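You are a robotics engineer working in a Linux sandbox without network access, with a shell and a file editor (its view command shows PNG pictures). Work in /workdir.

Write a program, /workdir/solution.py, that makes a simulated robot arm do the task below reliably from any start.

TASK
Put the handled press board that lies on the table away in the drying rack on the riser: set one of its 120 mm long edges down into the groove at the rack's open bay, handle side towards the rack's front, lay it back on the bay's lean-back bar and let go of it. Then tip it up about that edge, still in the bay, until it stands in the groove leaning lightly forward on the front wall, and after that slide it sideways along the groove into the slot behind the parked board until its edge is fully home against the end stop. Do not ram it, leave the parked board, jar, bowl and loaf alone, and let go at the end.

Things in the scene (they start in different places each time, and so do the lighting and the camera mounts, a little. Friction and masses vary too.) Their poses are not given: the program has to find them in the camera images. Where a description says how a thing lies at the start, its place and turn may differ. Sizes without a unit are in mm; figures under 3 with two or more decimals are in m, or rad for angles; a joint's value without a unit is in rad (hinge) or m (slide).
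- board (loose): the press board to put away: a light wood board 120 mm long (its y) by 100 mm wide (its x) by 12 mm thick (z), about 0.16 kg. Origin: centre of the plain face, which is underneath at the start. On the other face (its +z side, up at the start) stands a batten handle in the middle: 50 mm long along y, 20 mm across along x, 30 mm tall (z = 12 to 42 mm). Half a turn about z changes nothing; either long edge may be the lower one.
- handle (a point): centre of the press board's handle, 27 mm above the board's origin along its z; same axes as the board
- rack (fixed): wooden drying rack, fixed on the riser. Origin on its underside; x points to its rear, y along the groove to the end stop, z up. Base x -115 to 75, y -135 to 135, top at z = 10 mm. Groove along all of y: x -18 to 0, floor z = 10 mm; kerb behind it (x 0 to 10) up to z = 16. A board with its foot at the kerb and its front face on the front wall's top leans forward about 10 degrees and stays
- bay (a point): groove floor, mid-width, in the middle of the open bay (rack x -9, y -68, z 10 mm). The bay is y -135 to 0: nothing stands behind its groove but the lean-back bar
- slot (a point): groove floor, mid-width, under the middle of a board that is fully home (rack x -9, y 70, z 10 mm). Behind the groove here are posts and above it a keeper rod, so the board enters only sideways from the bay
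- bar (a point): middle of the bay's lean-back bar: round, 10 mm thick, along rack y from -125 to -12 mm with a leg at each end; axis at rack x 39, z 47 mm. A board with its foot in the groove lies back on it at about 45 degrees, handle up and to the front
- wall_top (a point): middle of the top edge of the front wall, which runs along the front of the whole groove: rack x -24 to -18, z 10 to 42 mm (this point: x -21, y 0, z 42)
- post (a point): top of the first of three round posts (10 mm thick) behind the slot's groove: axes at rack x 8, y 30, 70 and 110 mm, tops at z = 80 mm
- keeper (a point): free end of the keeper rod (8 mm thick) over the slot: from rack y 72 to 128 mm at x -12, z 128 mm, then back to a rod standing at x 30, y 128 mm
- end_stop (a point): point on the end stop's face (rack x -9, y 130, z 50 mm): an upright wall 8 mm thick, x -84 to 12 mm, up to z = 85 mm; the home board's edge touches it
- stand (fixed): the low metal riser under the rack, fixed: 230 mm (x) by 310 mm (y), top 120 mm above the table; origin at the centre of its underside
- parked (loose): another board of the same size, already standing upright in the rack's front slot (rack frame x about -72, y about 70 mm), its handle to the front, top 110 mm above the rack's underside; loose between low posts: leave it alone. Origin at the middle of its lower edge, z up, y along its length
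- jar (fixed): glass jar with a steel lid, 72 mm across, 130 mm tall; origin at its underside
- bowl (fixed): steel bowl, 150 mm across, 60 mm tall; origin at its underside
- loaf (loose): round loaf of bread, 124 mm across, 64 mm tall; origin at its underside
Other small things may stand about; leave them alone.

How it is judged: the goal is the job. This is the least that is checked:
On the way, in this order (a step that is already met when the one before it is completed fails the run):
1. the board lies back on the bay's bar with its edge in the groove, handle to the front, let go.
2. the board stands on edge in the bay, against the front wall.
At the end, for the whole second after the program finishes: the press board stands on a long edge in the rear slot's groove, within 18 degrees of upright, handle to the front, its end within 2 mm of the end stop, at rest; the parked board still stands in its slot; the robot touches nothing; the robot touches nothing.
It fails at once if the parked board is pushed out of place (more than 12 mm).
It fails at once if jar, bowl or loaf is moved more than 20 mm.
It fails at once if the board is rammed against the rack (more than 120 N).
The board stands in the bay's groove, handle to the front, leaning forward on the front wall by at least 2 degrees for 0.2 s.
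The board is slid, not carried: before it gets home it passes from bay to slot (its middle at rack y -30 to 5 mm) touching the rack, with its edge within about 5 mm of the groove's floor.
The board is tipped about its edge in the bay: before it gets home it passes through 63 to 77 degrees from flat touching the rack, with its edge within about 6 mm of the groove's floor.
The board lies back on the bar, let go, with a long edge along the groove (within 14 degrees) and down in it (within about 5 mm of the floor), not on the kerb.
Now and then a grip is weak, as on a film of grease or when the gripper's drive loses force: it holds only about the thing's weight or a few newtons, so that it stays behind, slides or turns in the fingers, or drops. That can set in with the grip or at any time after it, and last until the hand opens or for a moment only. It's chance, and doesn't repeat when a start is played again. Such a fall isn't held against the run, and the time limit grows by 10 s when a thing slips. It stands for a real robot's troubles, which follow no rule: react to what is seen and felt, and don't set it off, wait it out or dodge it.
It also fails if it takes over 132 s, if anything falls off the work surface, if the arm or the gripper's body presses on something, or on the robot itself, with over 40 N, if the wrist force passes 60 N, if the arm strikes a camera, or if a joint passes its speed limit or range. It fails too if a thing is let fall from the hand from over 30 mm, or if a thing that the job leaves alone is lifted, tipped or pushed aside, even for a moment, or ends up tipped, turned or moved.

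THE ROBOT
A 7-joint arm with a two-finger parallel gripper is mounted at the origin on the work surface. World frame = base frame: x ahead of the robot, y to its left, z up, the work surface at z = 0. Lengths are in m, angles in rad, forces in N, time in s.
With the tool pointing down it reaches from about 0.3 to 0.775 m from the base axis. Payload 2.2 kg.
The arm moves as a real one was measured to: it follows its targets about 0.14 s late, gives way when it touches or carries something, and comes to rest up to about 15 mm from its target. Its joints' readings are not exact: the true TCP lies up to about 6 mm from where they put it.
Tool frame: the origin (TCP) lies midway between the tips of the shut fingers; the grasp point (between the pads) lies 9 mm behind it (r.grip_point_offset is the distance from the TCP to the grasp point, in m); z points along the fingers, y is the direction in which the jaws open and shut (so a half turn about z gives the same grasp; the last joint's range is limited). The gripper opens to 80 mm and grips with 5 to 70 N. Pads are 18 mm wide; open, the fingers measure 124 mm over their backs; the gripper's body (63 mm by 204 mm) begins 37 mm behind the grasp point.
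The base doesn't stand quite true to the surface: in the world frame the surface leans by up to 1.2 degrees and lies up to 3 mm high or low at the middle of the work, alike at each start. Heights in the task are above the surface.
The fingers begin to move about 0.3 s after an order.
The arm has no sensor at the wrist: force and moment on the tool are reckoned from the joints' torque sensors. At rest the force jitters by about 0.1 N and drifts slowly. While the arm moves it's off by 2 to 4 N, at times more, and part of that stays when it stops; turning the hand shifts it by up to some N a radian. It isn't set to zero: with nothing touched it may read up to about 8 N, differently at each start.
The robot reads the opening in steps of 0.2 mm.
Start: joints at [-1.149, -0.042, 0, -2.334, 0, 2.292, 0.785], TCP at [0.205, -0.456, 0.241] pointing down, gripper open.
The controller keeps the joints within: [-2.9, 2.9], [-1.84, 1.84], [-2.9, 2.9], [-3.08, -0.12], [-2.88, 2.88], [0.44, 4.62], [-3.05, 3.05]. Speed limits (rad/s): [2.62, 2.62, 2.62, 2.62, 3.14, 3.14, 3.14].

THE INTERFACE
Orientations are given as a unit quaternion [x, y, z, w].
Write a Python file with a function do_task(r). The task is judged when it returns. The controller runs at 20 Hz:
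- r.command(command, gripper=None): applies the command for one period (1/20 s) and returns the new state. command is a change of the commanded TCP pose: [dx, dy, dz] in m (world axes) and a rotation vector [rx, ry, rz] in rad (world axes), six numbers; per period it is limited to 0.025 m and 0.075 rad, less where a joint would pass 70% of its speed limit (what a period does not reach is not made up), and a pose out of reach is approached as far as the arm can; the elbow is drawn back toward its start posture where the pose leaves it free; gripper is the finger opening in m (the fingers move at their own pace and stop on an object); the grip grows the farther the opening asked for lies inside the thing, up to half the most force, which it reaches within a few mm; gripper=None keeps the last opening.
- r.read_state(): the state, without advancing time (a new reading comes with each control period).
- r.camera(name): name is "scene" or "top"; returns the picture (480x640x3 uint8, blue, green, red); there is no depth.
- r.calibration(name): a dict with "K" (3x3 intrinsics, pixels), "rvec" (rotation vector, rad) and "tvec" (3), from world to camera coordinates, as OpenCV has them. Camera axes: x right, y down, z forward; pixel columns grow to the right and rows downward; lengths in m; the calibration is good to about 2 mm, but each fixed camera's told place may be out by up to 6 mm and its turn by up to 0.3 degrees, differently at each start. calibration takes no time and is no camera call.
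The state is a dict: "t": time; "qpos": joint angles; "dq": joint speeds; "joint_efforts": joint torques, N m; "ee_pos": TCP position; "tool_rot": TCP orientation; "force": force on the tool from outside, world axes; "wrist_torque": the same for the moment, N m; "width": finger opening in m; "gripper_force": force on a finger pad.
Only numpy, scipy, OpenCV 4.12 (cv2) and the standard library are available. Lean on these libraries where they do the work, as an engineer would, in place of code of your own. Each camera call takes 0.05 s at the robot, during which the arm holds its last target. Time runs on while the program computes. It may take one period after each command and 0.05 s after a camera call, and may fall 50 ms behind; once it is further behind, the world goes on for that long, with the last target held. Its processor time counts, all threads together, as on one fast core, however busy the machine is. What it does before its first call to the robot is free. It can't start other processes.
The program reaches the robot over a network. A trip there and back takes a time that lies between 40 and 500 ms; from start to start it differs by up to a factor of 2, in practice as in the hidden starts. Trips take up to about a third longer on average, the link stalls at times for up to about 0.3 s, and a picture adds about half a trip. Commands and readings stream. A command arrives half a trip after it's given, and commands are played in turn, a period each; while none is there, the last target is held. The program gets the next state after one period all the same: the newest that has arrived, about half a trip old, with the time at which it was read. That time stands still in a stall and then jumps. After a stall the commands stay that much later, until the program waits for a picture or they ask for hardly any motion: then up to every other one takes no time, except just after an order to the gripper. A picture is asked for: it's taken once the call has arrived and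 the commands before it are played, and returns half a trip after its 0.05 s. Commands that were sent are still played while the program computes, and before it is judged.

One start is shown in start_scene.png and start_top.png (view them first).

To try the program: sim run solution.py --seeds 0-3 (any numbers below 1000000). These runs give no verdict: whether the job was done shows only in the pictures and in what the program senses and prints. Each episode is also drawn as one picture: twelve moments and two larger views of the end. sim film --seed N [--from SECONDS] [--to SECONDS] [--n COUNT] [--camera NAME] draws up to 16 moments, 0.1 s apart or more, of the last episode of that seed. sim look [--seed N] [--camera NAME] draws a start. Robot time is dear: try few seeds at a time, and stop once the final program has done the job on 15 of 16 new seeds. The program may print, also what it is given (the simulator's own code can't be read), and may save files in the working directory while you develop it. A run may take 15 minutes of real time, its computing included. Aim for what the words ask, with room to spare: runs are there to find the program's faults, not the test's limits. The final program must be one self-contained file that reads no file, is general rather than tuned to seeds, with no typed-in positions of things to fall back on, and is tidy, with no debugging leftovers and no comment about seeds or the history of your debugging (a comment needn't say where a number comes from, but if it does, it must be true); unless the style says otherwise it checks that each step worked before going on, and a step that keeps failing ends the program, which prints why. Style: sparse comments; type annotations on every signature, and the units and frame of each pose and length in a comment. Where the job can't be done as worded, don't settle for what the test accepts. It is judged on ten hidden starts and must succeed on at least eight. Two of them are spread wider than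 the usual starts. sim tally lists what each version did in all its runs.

View /workdir/start_scene.png

View /workdir/start_top.png

```bash
cd /workdir; ls -la; sim --help; sim run --help; sim look --help; sim film --help; nproc; python3 -V
```

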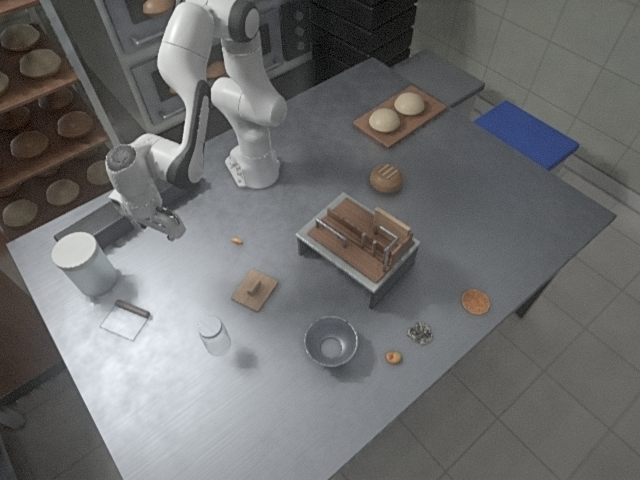

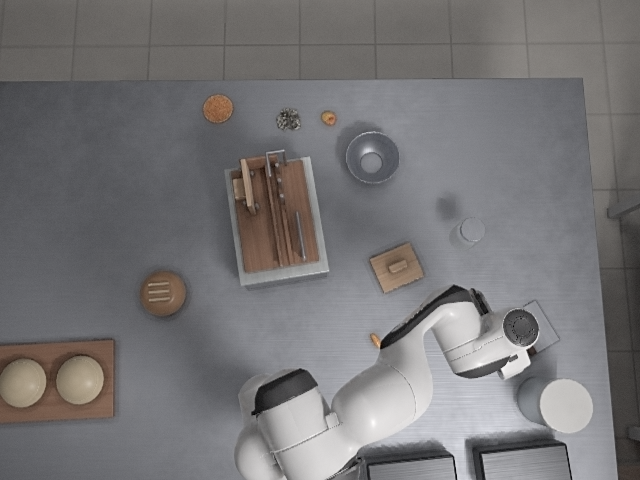

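```text
total 796
drwxr-xr-x  3 agent agent   4096 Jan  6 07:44 .
drwxr-xr-x 23 root  root    4096 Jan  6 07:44 ..
drwxr-xr-x  2 agent agent   4096 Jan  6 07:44 pics
-rw-r--r--  1 agent agent 435541 Jan  1  1970 start_scene.png
-rw-r--r--  1 agent agent 361202 Jan  1  1970 start_top.png
usage: sim [-h] {run,look,film,tally} ...

positional arguments:
  {run,look,film,tally}

options:
  -h, --help            show this help message and exit
usage: sim run [-h] [--seeds SEEDS] [--film] program

positional arguments:
  program

options:
  -h, --help     show this help message and exit
  --seeds SEEDS
  --film
usage: sim look [-h] [--seed SEED] [--camera CAMERA]

options:
  -h, --help       show this help message and exit
  --seed SEED
  --camera CAMERA
usage: sim film [-h] [--seed SEED] [--from START] [--to STOP] [--n N]
                [--camera CAMERA]

options:
  -h, --help       show this help message and exit
  --seed SEED
  --from START
  --to STOP
  --n N
  --camera CAMERA
4
Python 3.13.15
```

```bash
cd /workdir; ls pics; sim look --seed 1; sim look --seed 2 --camera top; ls pics; sim tally
mkdir -p data; cat > grab.py <<'E'
import numpy as np, cv2, pickle, time, os, glob
def do_task(r):
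    d={}
    s=r.read_state(); d['state']=s
    for n in ('scene','top'):
        d[n]=[r.camera(n) for _ in range(2)]; d[n+'_cal']=r.calibration(n)
    print(s, d['scene_cal'], d['top_cal'], r.read_state()['t'], r.grip_point_offset, [a for a in dir(r) if a[0]!='_'])
    k=len(glob.glob('/workdir/data/g*.pkl'))
    pickle.dump(d,open(f'/workdir/data/g{k}.pkl','wb'))
E
time sim run grab.py --seeds 0; ls data pics
```

```text
picture: /workdir/pics/look_1.png
picture: /workdir/pics/look_2.png
look_1.png
look_2.png
no runs yet
seed 0: ran (4.26 s)
  peaks (forces smoothed over 0.04 s; joint_speed as a share of its limit): {'wrist_N': 0.06, 'joint_speed': 0.0}
  printed:
    {'t': 0.0, 'qpos': array([-1.14911311e+00, -4.22614754e-02,  1.90897344e-04, -2.33421811e+00,
           -8.59513323e-08,  2.29226924e+00,  7.85436150e-01]), 'dq': array([-8.52611031e-04,  4.11919954e-04, -8.79221508e-04,  1.95489035e-04,
            2.77403010e-04,  1.67088337e-03, -5.71457917e-05]), 'joint_efforts': array([ -1.71004905, -27.8515257 ,  -1.68553258,  21.99064953,
             0.26932827,   2.67853136,   0.0785363 ]), 'ee_pos': array([ 0.20474077, -0.4561754 ,  0.2414532 ]), 'tool_rot': array([ 8.39474573e-01, -5.43398949e-01,  1.29004998e-04,  8.83409004e-05]), 'force': array([ 1.69658712,  1.44214612, -2.29957876]), 'wrist_torque': array([ 0.22639948, -0.18309834,  0.0515382 ]), 'gripper_force': 0.0, 'width': 0.0806} {'K': array([[460.90376585,   0.        , 320.66810708],
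           [  0.        , 460.90376585, 238.92709933],
           [  0.        ,   0.        ,   1.        ]]), 'rvec': array([ 2.2939486 ,  1.09802438, -0.33025798]), 'tvec': array([-0.23092863, -0.23200362,  1.7489387 ])} {'K': array([[620.23134539,   0.        , 309.57507882],
           [  0.        , 620.23134539, 236.73081436],
           [  0.        ,   0.        ,   1.        ]]), 'rvec': array([ 2.11911538, -2.09741459,  0.21322008]), 'tvec': array([-0.07771599,  0.48175321,  1.62951046])} 2.7417 0.0088 ['Unreachable', 'calibration', 'camera', 'command', 'grip_point_offset', 'read_state']
1 run
data:
g0.pkl

pics:
look_1.png
look_2.png

real	0m3.991s
user	0m0.022s
sys	0m0.004s
```

View /workdir/pics/look_1.png

View /workdir/pics/look_2.png

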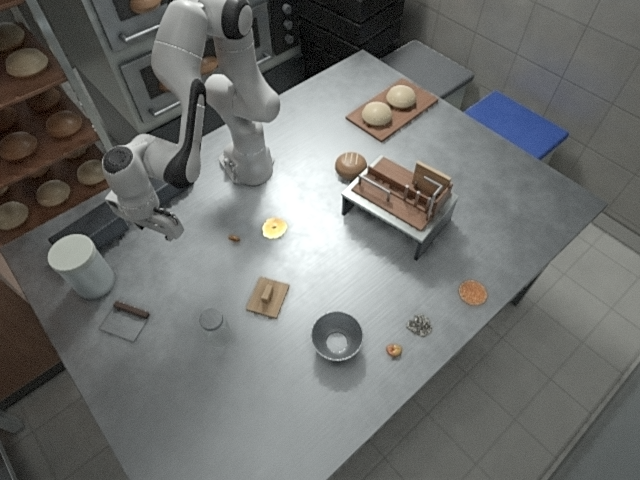

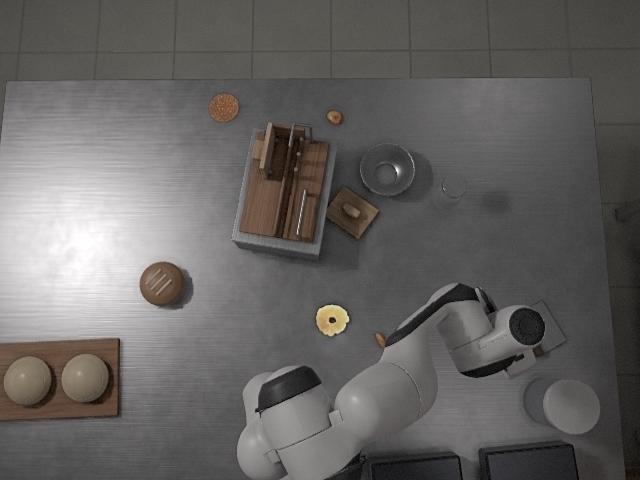

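```bash
cd /workdir; sed -i '/print(s, d/d' grab.py; sed -i "s/    k=len/    print(r.read_state()['t'])\n    k=len/" grab.py; for i in $(seq 1 15); do sim run grab.py --seeds $i | tr '\n' ' '; echo; done; ls data
cat > mont.py <<'E'
import pickle,cv2,numpy as np
for n in ('top','scene'):
    ims=[pickle.load(open(f'data/g{k}.pkl','rb'))[n][0] for k in range(16)]
    ims=[i[40:380,120:560] for i in ims]
    cv2.imwrite(f'pics/m_{n}.png',np.vstack([np.hstack(ims[i*4:i*4+4]) for i in range(4)]))
E
python3 mont.py
```

View /workdir/pics/m_top.png

View /workdir/pics/m_scene.png

```text
seed 1: ran (3.86 s)   peaks (forces smoothed over 0.04 s; joint_speed as a share of its limit): {'wrist_N': 0.06, 'joint_speed': 0.0}   printed:     2.3667 1 run 
seed 2: ran (4.26 s)   peaks (forces smoothed over 0.04 s; joint_speed as a share of its limit): {'wrist_N': 0.06, 'joint_speed': 0.0}   printed:     2.7333 1 run 
seed 3: ran (3.84 s)   peaks (forces smoothed over 0.04 s; joint_speed as a share of its limit): {'wrist_N': 0.06, 'joint_speed': 0.0}   printed:     2.35 1 run 
seed 4: ran (4.62 s)   peaks (forces smoothed over 0.04 s; joint_speed as a share of its limit): {'wrist_N': 0.06, 'joint_speed': 0.0}   printed:     3.0667 1 run 
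seed 5: ran (3.48 s)   peaks (forces smoothed over 0.04 s; joint_speed as a share of its limit): {'wrist_N': 0.06, 'joint_speed': 0.0}   printed:     1.9833 1 run 
seed 6: ran (3.8 s)   peaks (forces smoothed over 0.04 s; joint_speed as a share of its limit): {'wrist_N': 0.06, 'joint_speed': 0.0}   printed:     2.3167 1 run 
seed 7: ran (3.79 s)   peaks (forces smoothed over 0.04 s; joint_speed as a share of its limit): {'wrist_N': 0.06, 'joint_speed': 0.0}   printed:     2.2833 1 run 
seed 8: ran (3.45 s)   peaks (forces smoothed over 0.04 s; joint_speed as a share of its limit): {'wrist_N': 0.06, 'joint_speed': 0.0}   printed:     1.9917 1 run 
seed 9: ran (3.65 s)   peaks (forces smoothed over 0.04 s; joint_speed as a share of its limit): {'wrist_N': 0.06, 'joint_speed': 0.0}   printed:     2.175 1 run 
seed 10: ran (4.1 s)   peaks (forces smoothed over 0.04 s; joint_speed as a share of its limit): {'wrist_N': 0.06, 'joint_speed': 0.0}   printed:     2.6083 1 run 
seed 11: ran (3.43 s)   peaks (forces smoothed over 0.04 s; joint_speed as a share of its limit): {'wrist_N': 0.06, 'joint_speed': 0.0}   printed:     1.9667 1 run 
seed 12: ran (4.68 s)   peaks (forces smoothed over 0.04 s; joint_speed as a share of its limit): {'wrist_N': 0.06, 'joint_speed': 0.0}   printed:     3.1167 1 run 
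seed 13: ran (3.82 s)   peaks (forces smoothed over 0.04 s; joint_speed as a share of its limit): {'wrist_N': 0.06, 'joint_speed': 0.0}   printed:     2.325 1 run 
seed 14: ran (3.41 s)   peaks (forces smoothed over 0.04 s; joint_speed as a share of its limit): {'wrist_N': 0.06, 'joint_speed': 0.0}   printed:     1.9417 1 run 
seed 15: ran (4.62 s)   peaks (forces smoothed over 0.04 s; joint_speed as a share of its limit): {'wrist_N': 0.06, 'joint_speed': 0.0}   printed:     3.0667 1 run 
g0.pkl
g1.pkl
g10.pkl
g11.pkl
g12.pkl
g13.pkl
g14.pkl
g15.pkl
g2.pkl
g3.pkl
g4.pkl
g5.pkl
g6.pkl
g7.pkl
g8.pkl
g9.pkl
```

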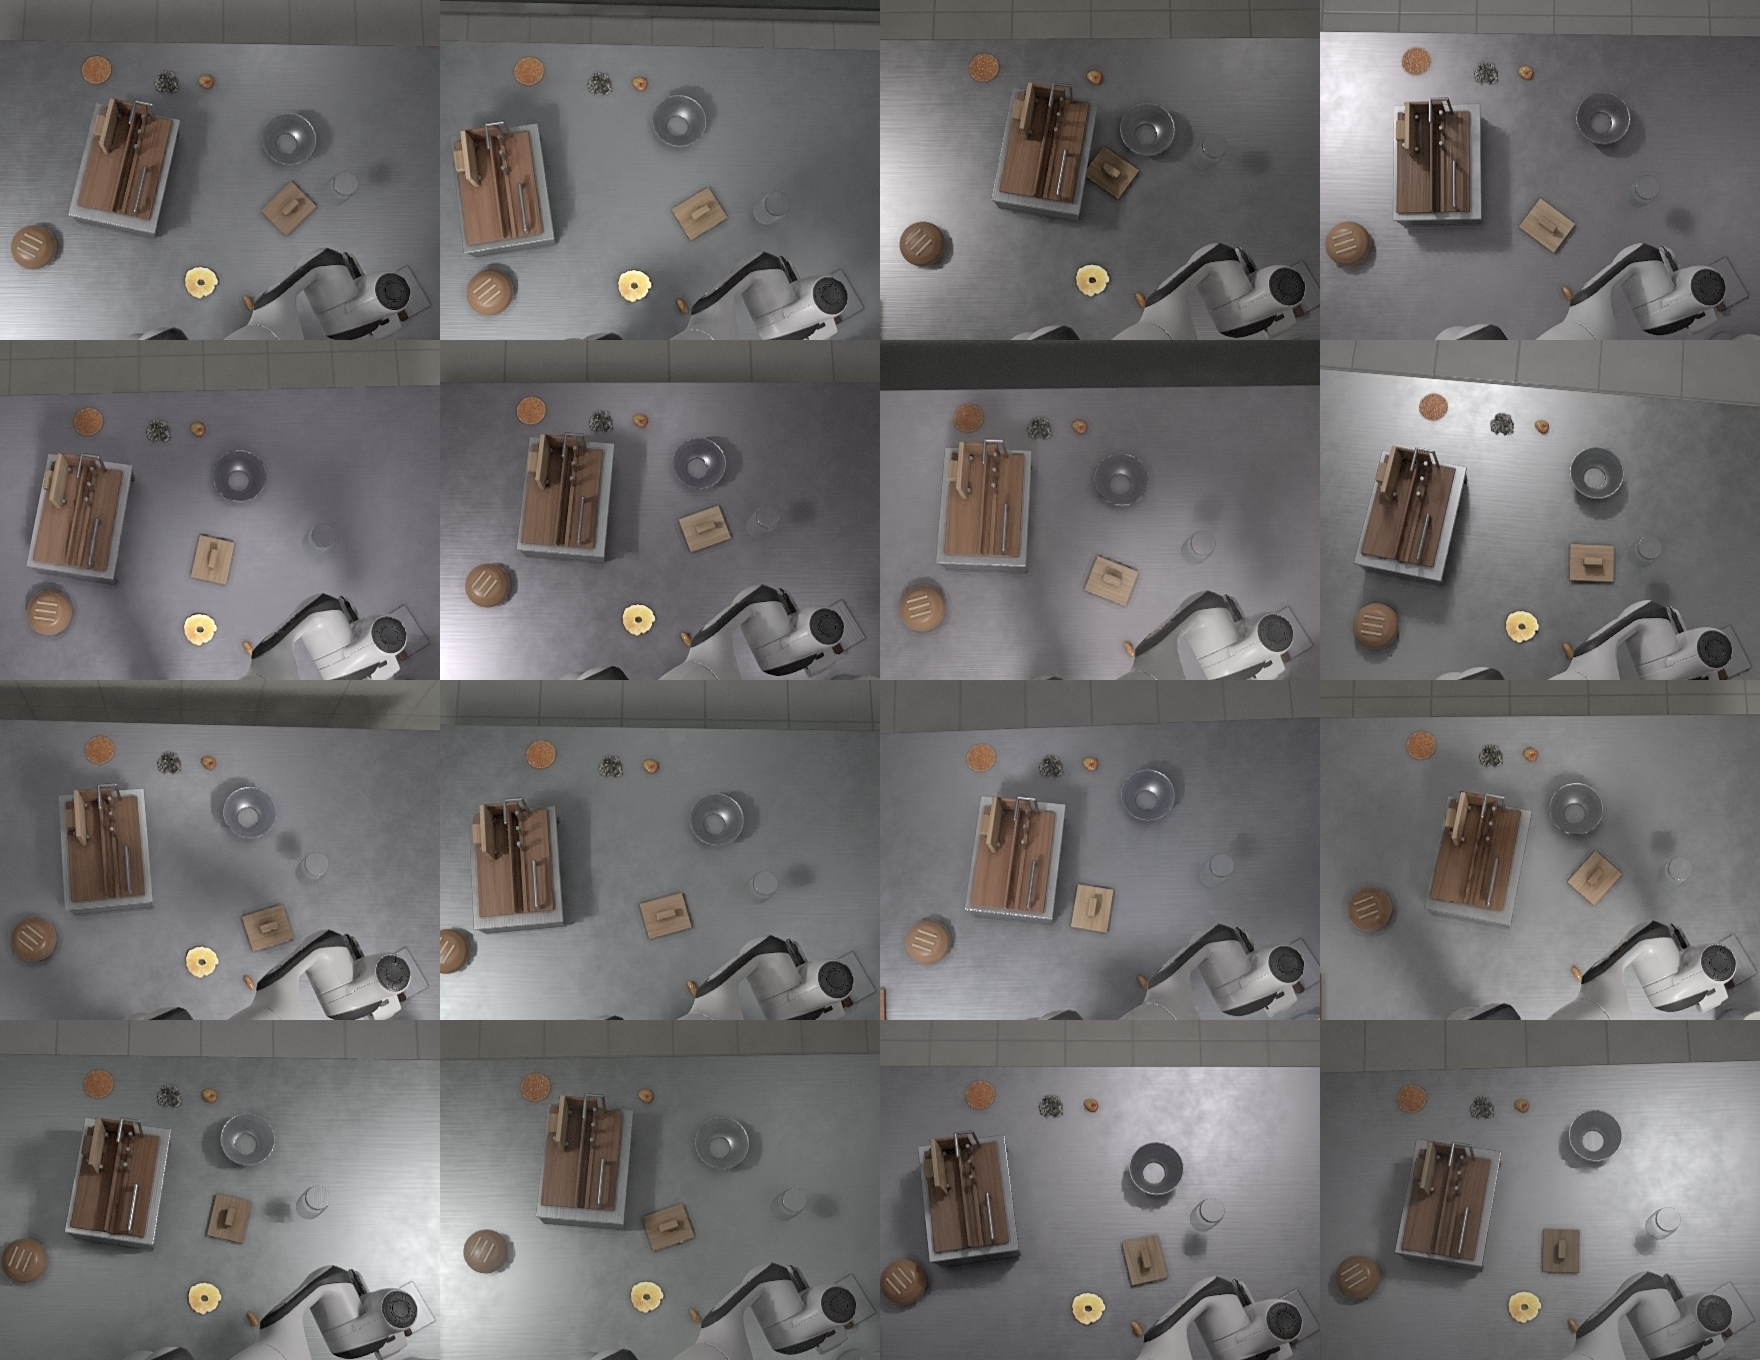

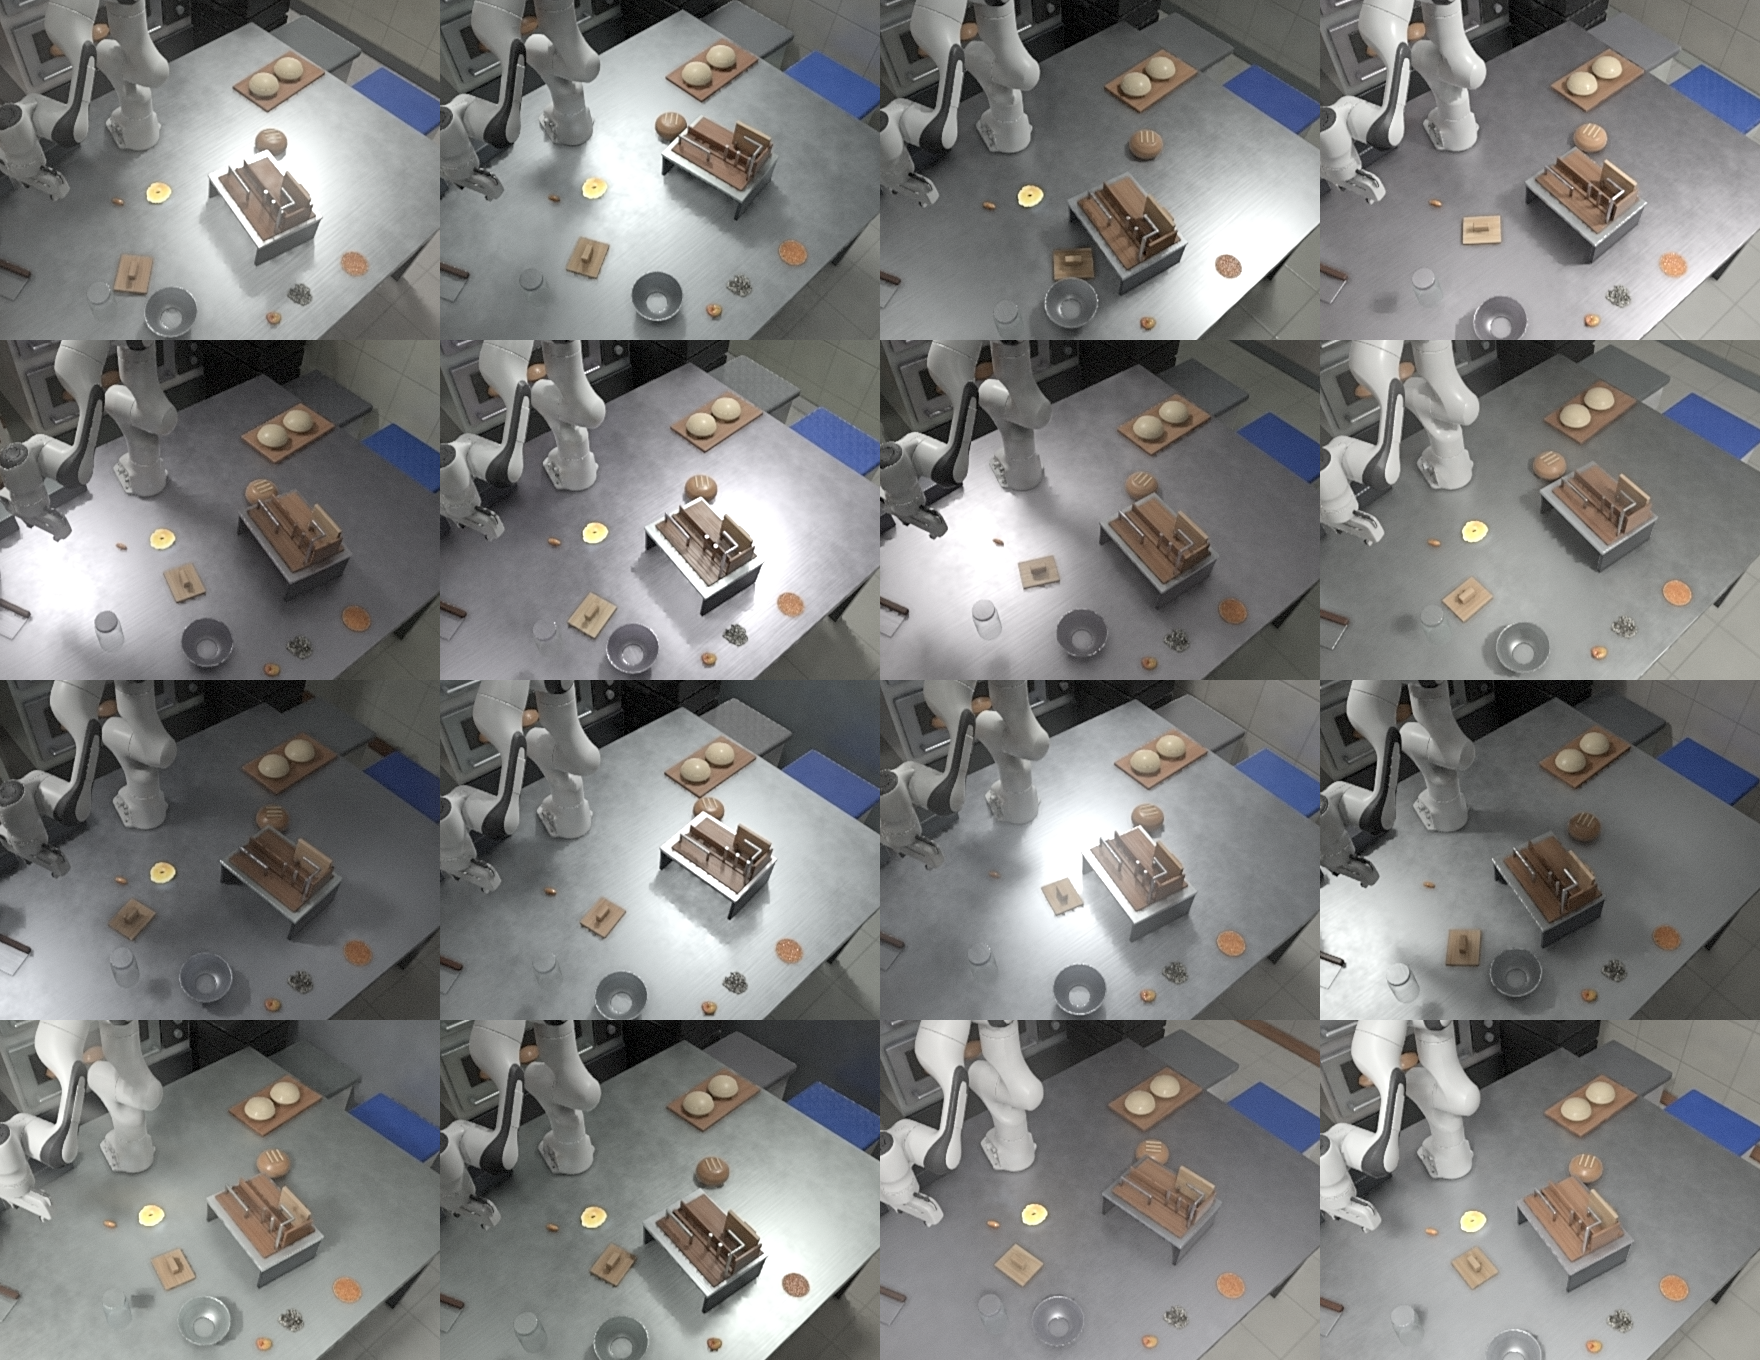

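```bash
cd /workdir; cat > z.py <<'E'
import pickle,cv2,numpy as np
o=[]
for k,(a,b) in ((6,((160,120),(325,170))),(15,((185,140),(305,190)))):
    d=pickle.load(open(f'data/g{k}.pkl','rb'))
    row=[]
    for n,(x,y) in (('top',a),('scene',b)):
        im=np.mean(d[n],0).astype(np.uint8)
        row.append(cv2.resize(im[y:y+160,x:x+160],None,fx=5,fy=5,interpolation=cv2.INTER_CUBIC))
    o.append(np.hstack(row))
cv2.imwrite('pics/z.png',np.vstack(o))
for k in range(6):
    d=pickle.load(open(f'data/g{k}.pkl','rb'))
    for n in ('top','scene'):
        c=d[n+'_cal'];R=cv2.Rodrigues(c['rvec'])[0];print(n,-R.T@c['tvec'],c['K'][0], np.std(d[n][0].astype(float)-d[n][1])/1.41)
E
python3 z.py
```

View /workdir/pics/z.png

```text
top [ 0.13470524 -0.08636546  1.69346561] [620.23134539   0.         309.57507882] 1.6530301692729523
scene [ 1.0719089  -0.61368193  1.28075997] [460.90376585   0.         320.66810708] 2.724033360441928
top [ 0.13439311 -0.06555167  1.67550317] [620.23134539   0.         309.57507882] 1.6548511794640386
scene [ 1.05605295 -0.59293671  1.281068  ] [460.90376585   0.         320.66810708] 2.91427082732931
top [ 0.13219172 -0.09421887  1.67649039] [620.23134539   0.         309.57507882] 1.773919521530726
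scene [ 1.04453234 -0.58740093  1.27498739] [460.90376585   0.         320.66810708] 3.0379746659664613
top [ 0.16049337 -0.09798739  1.70989316] [620.23134539   0.         309.57507882] 1.7375904883692432
scene [ 1.06152438 -0.58761741  1.27597646] [460.90376585   0.         320.66810708] 2.4411757599465167
top [ 0.15064909 -0.09490919  1.69936456] [620.23134539   0.         309.57507882] 1.5745738293195861
scene [ 1.08512477 -0.59692567  1.27062165] [460.90376585   0.         320.66810708] 3.2341885068986476
top [ 0.13766058 -0.08673911  1.70687654] [620.23134539   0.         309.57507882] 1.7293245250914155
scene [ 1.08414095 -0.59246926  1.27772237] [460.90376585   0.         320.66810708] 2.800024427017154
```

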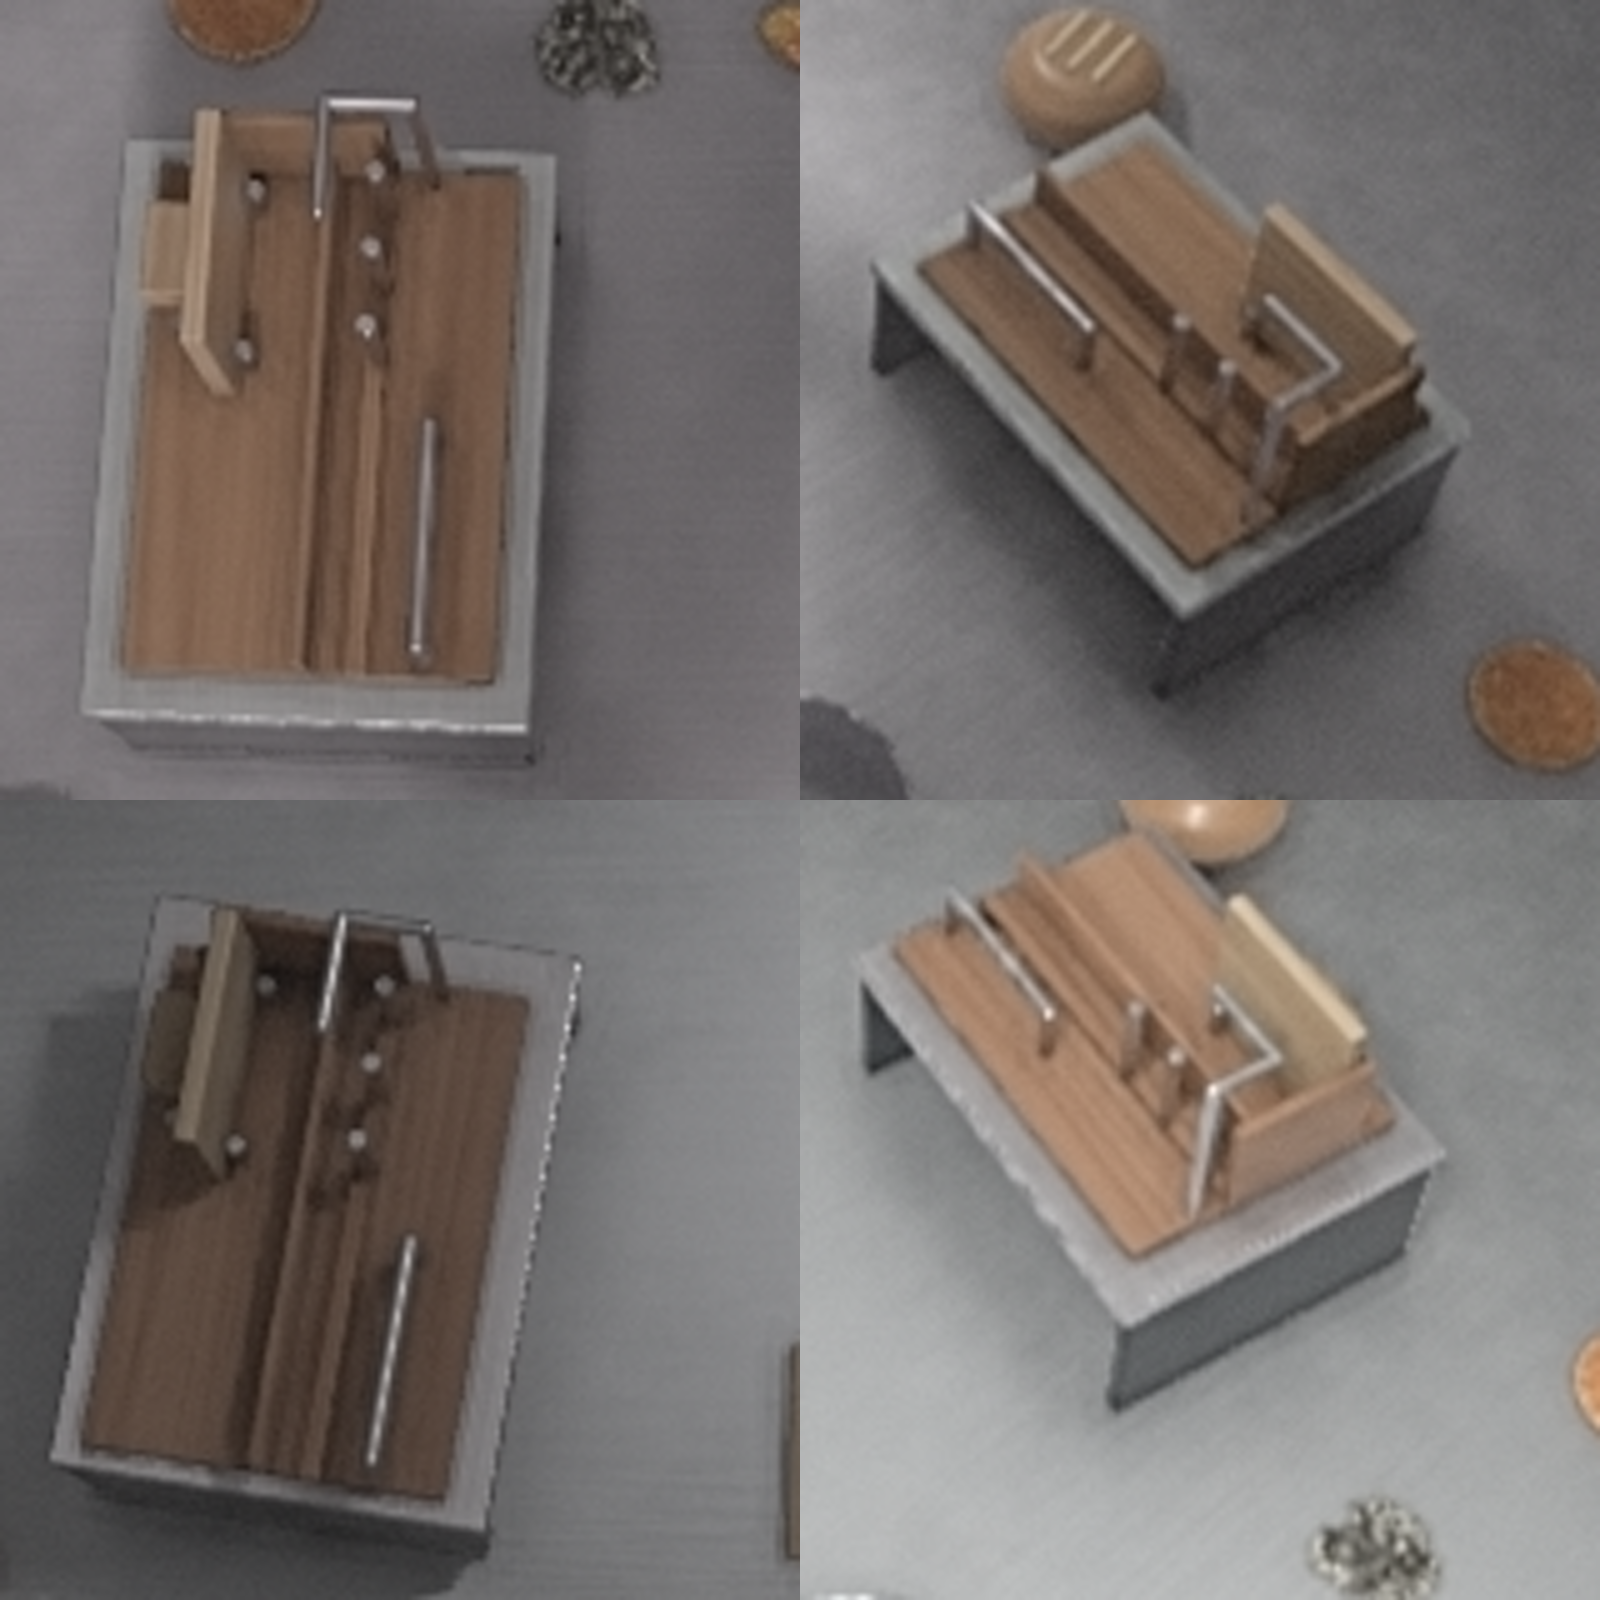

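```bash
cd /workdir; cat > vis.py <<'E'
from __future__ import annotations
import itertools
from dataclasses import dataclass
from typing import Callable
import cv2, numpy as np
from scipy.optimize import minimize
from scipy.spatial.transform import Rotation
Arr=np.ndarray
cv2.setNumThreads(1)

def pose(p=(0,0,0), rotvec=(0,0,0)):
    T=np.eye(4); T[:3,:3]=Rotation.from_rotvec(rotvec).as_matrix(); T[:3,3]=p; return T
def apply(T,p): return p@np.swapaxes(T[...,:3,:3],-1,-2)+T[...,None,:3,3]
def mm(*b): return np.array(b,float).reshape(-1,3,2).transpose(0,2,1)/1000
BOARD=mm((-50,50,-60,60,0,12),(-10,10,-25,25,12,42))
RACK=mm((-115,75,-135,135,0,10),(-24,-18,-135,135,10,42),(0,10,-135,135,10,16),(-84,12,130,138,10,85))
PARKED=mm((-78,-66,10,130,10,110),(-108,-78,45,95,50,70))

def edge_samples(boxes,step):
    P=[];D=[]
    for lo,hi in boxes:
        for a in range(3):
            n=max(int((hi[a]-lo[a])/step),1)
            for c in itertools.product(*[(lo[k],hi[k]) if k!=a else (0,) for k in range(3)]):
                p=np.tile(np.array(c,float),(n,1)); p[:,a]=lo[a]+(np.arange(n)+.5)/n*(hi[a]-lo[a])
                P.append(p);D.append(np.tile(np.eye(3)[a],(n,1)))
    return np.vstack(P),np.vstack(D)
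def hidden(p,eye,boxes):
    d=eye-p; d=np.where(np.abs(d)<1e-9,1e-9,d)
    a=(boxes[:,None,0]+2e-4-p)/d; b=(boxes[:,None,1]-2e-4-p)/d
    return (np.maximum(np.minimum(a,b).max(-1),0)<np.maximum(a,b).min(-1)).any(0)
class View:
    def __init__(s,img,cal):
        s.K=cal['K']; s.T=pose(cal['tvec'],cal['rvec']); s.img=img
        f=cv2.GaussianBlur(img.astype(np.float32),(0,0),0.6)
        b,g,r=cv2.split(np.log(f+12))
        s.feat=cv2.merge([(r+g+b)/3,1.5*(r-b),2.0*(r-g)])
        s.gx=cv2.Sobel(s.feat,cv2.CV_32F,1,0,scale=1/8); s.gy=cv2.Sobel(s.feat,cv2.CV_32F,0,1,scale=1/8)
        s.wood=r-b
    @property
    def eye(s): return np.linalg.inv(s.T)[:3,3]
    def project(s,p):
        q=(p@s.T[:3,:3].T+s.T[:3,3])@s.K.T
        return q[...,:2]/q[...,2:]
    def sample(s,im,uv):
        m=uv.astype(np.float32).reshape(-1,uv.shape[-2],2)
        return cv2.remap(im,m,None,cv2.INTER_CUBIC).reshape(uv.shape[:-1]+im.shape[2:])
    def edge(s,p,d):
        uv=s.project(p); t=s.project(p+1e-3*d)-uv; t/=np.linalg.norm(t,axis=-1,keepdims=True)+1e-9
        gx,gy=s.sample(s.gx,uv),s.sample(s.gy,uv)
        n=np.linalg.norm(gx*t[...,1:]-gy*t[...,:1],axis=-1); a=np.linalg.norm(gx*t[...,:1]+gy*t[...,1:],axis=-1)
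        return n/(n+a+0.06)
    def ortho(s,im,z):
        return s.sample(im,s.project(np.dstack([GX,GY,np.full_like(GX,z)])))
CELL=0.004
GX,GY=np.meshgrid(np.arange(0.1,0.95,CELL),np.arange(-0.6,0.6,CELL),indexing='ij')
def rect(hx,hy,yaw,n,cx=0,cy=0):
    x,y=np.meshgrid(*[np.arange(-n,n+1)*CELL]*2,indexing='ij')
    u=x*np.cos(yaw)+y*np.sin(yaw); v=-x*np.sin(yaw)+y*np.cos(yaw)
    return np.clip(np.minimum(hx-abs(u-cx),hy-abs(v-cy))/CELL+.5,0,1).astype(np.float32)
def woodmap(v,z):
    w=v.ortho(v.wood,z); return np.clip((w-np.median(w)-0.08)/0.15,0,1)
def find_rect(w,hx,hy,rim,ok=None):
    best=(-9,)
    n=int(np.hypot(hx+rim,hy+rim)/CELL)+1
    for yaw in np.radians(np.arange(0,180,4)):
        a=rect(hx,hy,yaw,n); b=rect(hx+rim,hy+rim,yaw,n)-a
        s=cv2.filter2D(w,-1,a/a.sum()-b/b.sum(),borderType=cv2.BORDER_CONSTANT)
        if ok is not None: s=np.where(ok,s,-1)
        i=np.unravel_index(s.argmax(),s.shape)
        if s[i]>best[0]: best=(s[i],GX[i],GY[i],yaw)
    return best
def planar(x,z): return pose((x[0],x[1],z),(0,0,x[2]))
def fit_planar(v,boxes,occ,x0,z,rng,step=0.006):
    P,D=edge_samples(boxes,step)
    T=planar(x0,z); k=~hidden(P,apply(np.linalg.inv(T),v.eye[None])[0],occ); P,D=P[k],D[k]
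    def sc(X):
        T=np.tile(np.eye(4),(len(X),1,1)); T[:,:3,:3]=Rotation.from_euler('z',X[:,2]).as_matrix(); T[:,:2,3]=X[:,:2]; T[:,2,3]=z
        return v.edge(apply(T,P),D@np.swapaxes(T[:,:3,:3],1,2)).mean(1)
    g=np.random.default_rng(0); mu=np.array(x0); sd=np.array(rng)
    for it in range(10):
        X=mu+sd*g.standard_normal((300 if it==0 else 60,3)); X[0]=mu; S=sc(X); o=np.argsort(-S)
        mu=X[o[0]]; sd=sd*0.62
    return mu,S[o[0]]
def draw(v,T,boxes,occ,k=5,half=80,c=None):
    P,D=edge_samples(boxes,0.003); P=P[~hidden(P,apply(np.linalg.inv(T),v.eye[None])[0],occ)]
    c=v.project(T[:3,3] if c is None else c).astype(int)-half
    im=cv2.resize(cv2.warpAffine(v.img,np.float32([[1,0,-c[0]],[0,1,-c[1]]]),(2*half,2*half)),None,fx=k,fy=k,interpolation=cv2.INTER_CUBIC)
    for u in (v.project(apply(T,P))-c+.5)*k-.5: cv2.circle(im,tuple(np.round(u).astype(int)),0,(0,255,0),-1)
    return im
def circle_map(v,r,z):
    f=v.ortho(v.feat[...,0].copy(),z)
E
cat > t1.py <<'E'
from vis import *
import pickle,time
np.set_printoptions(precision=1,suppress=True,linewidth=160)
ims=[];imb=[]
for k in range(16):
    d=pickle.load(open(f'data/g{k}.pkl','rb')); t=time.time()
    V=[View(d[n][0],d[n+'_cal']) for n in ('top','scene')]
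    s,x,y,yaw=find_rect(woodmap(V[0],0.13),.095,.135,.016)
    occ=np.vstack([RACK,PARKED]); res=[]
    for a in (yaw,yaw-np.pi):
        x0=(x+.02*np.cos(a),y+.02*np.sin(a),a); res.append(fit_planar(V[0],RACK,occ,x0,.12,(.006,.006,.03)))
    m,sc=max(res,key=lambda r:r[1]); m2,sc2=fit_planar(V[1],RACK,occ,m,.12,(.008,.008,.01))
    T=planar(m,.12); loc=apply(np.linalg.inv(T),np.dstack([GX,GY,GX*0]))
    ok=(abs(loc[...,0]+.02)>.14)|(abs(loc[...,1])>.18)
    sb,x,y,yaw=find_rect(woodmap(V[0],0.012)*woodmap(V[1],0.012),.05,.06,.012,ok)
    b,sb1=fit_planar(V[0],BOARD,BOARD,(x,y,yaw),0,(.006,.006,.06),.004); b2,sb2=fit_planar(V[1],BOARD,BOARD,b,0,(.008,.008,.02),.004)
    u=np.array([1e3,1e3,57.3])
    print(k,f'{s:.2f}',np.array([r[1]*100 for r in res]),m*u,(m2-m)*u,f'{sc2:.2f} | {sb:.2f} {sb1:.2f} {sb2:.2f}',b*u,(b2-b)*u,apply(np.linalg.inv(T),np.array([[b[0],b[1],0]]))[0,:2]*1e3,f'{time.time()-t:.2f}')
    ims+= [draw(V[0],T,RACK,occ,3),draw(V[1],planar(m2,.12),RACK,occ,3)]
    imb+= [draw(V[0],planar(b,0),BOARD,BOARD,3,40),draw(V[1],planar(b2,0),BOARD,BOARD,3,40)]
cv2.imwrite('pics/a.png',np.vstack([np.hstack(ims[i*4:i*4+4]) for i in range(3)]))
cv2.imwrite('pics/b.png',np.vstack([np.hstack(imb[i*8:i*8+8]) for i in range(4)]))
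E
python3 t1.py
```

View /workdir/pics/a.png

```text
0 0.71 [57.2 64.1] [ 554.2   78.4 -101.1] [-7.7  5.2  0.4] 0.54 | 0.87 0.57 0.55 [ 460.3 -344.4   45.1] [ 1.7  2.3 -0.6] [432.9 -10.5] 0.59
1 0.71 [50.4 63.1] [492.7 238.4 -79.6] [  6.9 -11.5  -0.2] 0.62 | 0.83 0.57 0.61 [ 452.7 -271.2   32.5] [ 12.2 -11.    0.1] [ 493.9 -131.7] 0.57
2 0.74 [52.8 65.6] [591.1   1.4 -99.4] [-11.2   2.2   0.3] 0.62 | 0.83 0.61 0.60 [ 556.3 -155.2  144.7] [-10.8   4.6  -0.8] [160.2  -8.9] 0.55
3 0.81 [54.5 68.1] [538.2 103.2 -87.8] [-0.6  2.8  1.1] 0.57 | 0.84 0.60 0.59 [ 390.7 -183.5  143.9] [0.3 4.  0. ] [ 280.9 -158.4] 0.55
4 0.73 [54.4 61. ] [547.9 187.9 -99.3] [-5.9  1.3 -0.7] 0.53 | 0.88 0.54 0.53 [ 443.8 -142.7   77.1] [-4.4 -3.1 -0.7] [343.1 -49.4] 0.54
5 0.76 [51.2 65.7] [573.3  75.7 -94.7] [-5.5 -2.2  0.8] 0.61 | 0.86 0.59 0.58 [ 508.5 -292.6   19.1] [ 0.4 -2.2  1.3] [372.4 -34.5] 0.54
6 0.76 [47. 60.] [574.9 115.5 -92.9] [-4.6  2.   0.4] 0.58 | 0.78 0.44 0.43 [314.4 314.6 189.8] [-21.7  14.6  -0.8] [-185.8 -270.2] 0.54
7 0.78 [57.2 65.7] [517.  193.9 -96. ] [-1.8  6.  -0.6] 0.54 | 0.87 0.62 0.55 [ 449.6 -281.6    3.1] [-5.5  4.8 -0.8] [479.9 -17.1] 0.55
8 0.75 [55.1 62.8] [542.5 133.9 -83.4] [ 8.9 -1.   0.7] 0.53 | 0.84 0.56 0.53 [ 352.8 -291.2   17.6] [14.3  1.   1.2] [ 400.5 -237.4] 0.57
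9 0.69 [56.7 64.6] [521.9 224.9 -83.6] [-13.2   1.6   0.5] 0.62 | 0.88 0.58 0.60 [ 401.9 -156.6   15.6] [-5.5  1.   0.8] [ 365.6 -162. ] 0.60
10 0.73 [50.7 62.2] [521.9  83.7 -97.8] [ 6.   3.2 -0.3] 0.49 | 0.71 0.42 0.48 [150.3 529.8   2.9] [11.1  5.9  0.4] [-391.9 -428.3] 0.63
11 0.77 [51.7 60.5] [ 499.6   14.4 -100.4] [ 0.  -9.7 -0. ] 0.56 | 0.88 0.52 0.58 [ 457.9 -284.9   47.6] [ 5.9 -9.3 -0.2] [301.9  13. ] 0.63
12 0.76 [54.8 62.5] [544.1 115.7 -97.1] [ 3.6 -9.8  0.3] 0.52 | 0.85 0.59 0.54 [ 473.8 -164.3   76.6] [  8.  -10.1   1.6] [286.6 -35.2] 0.63
13 0.77 [50.7 64.6] [623.4  47.6 -95.4] [-13.2  -7.4   0.5] 0.63 | 0.88 0.57 0.58 [ 455.4 -161.2   19.2] [-7.9 -8.5 -0.8] [ 223.7 -147.7] 0.65
14 0.79 [56.2 63.9] [537.8 199.1 -81.1] [-5.  -1.6  1.2] 0.48 | 0.88 0.58 0.52 [ 390.3 -252.9  103. ] [-3.4  2.3  0.2] [ 423.6 -216.1] 0.63
15 0.79 [53.7 59.6] [517.2  73.7 -99.9] [-1.  -0.5 -1.1] 0.50 | 0.87 0.57 0.54 [ 404.8 -206.6   86.5] [ 4.6 -1.6 -0.1] [295.4 -62.6] 0.63
```

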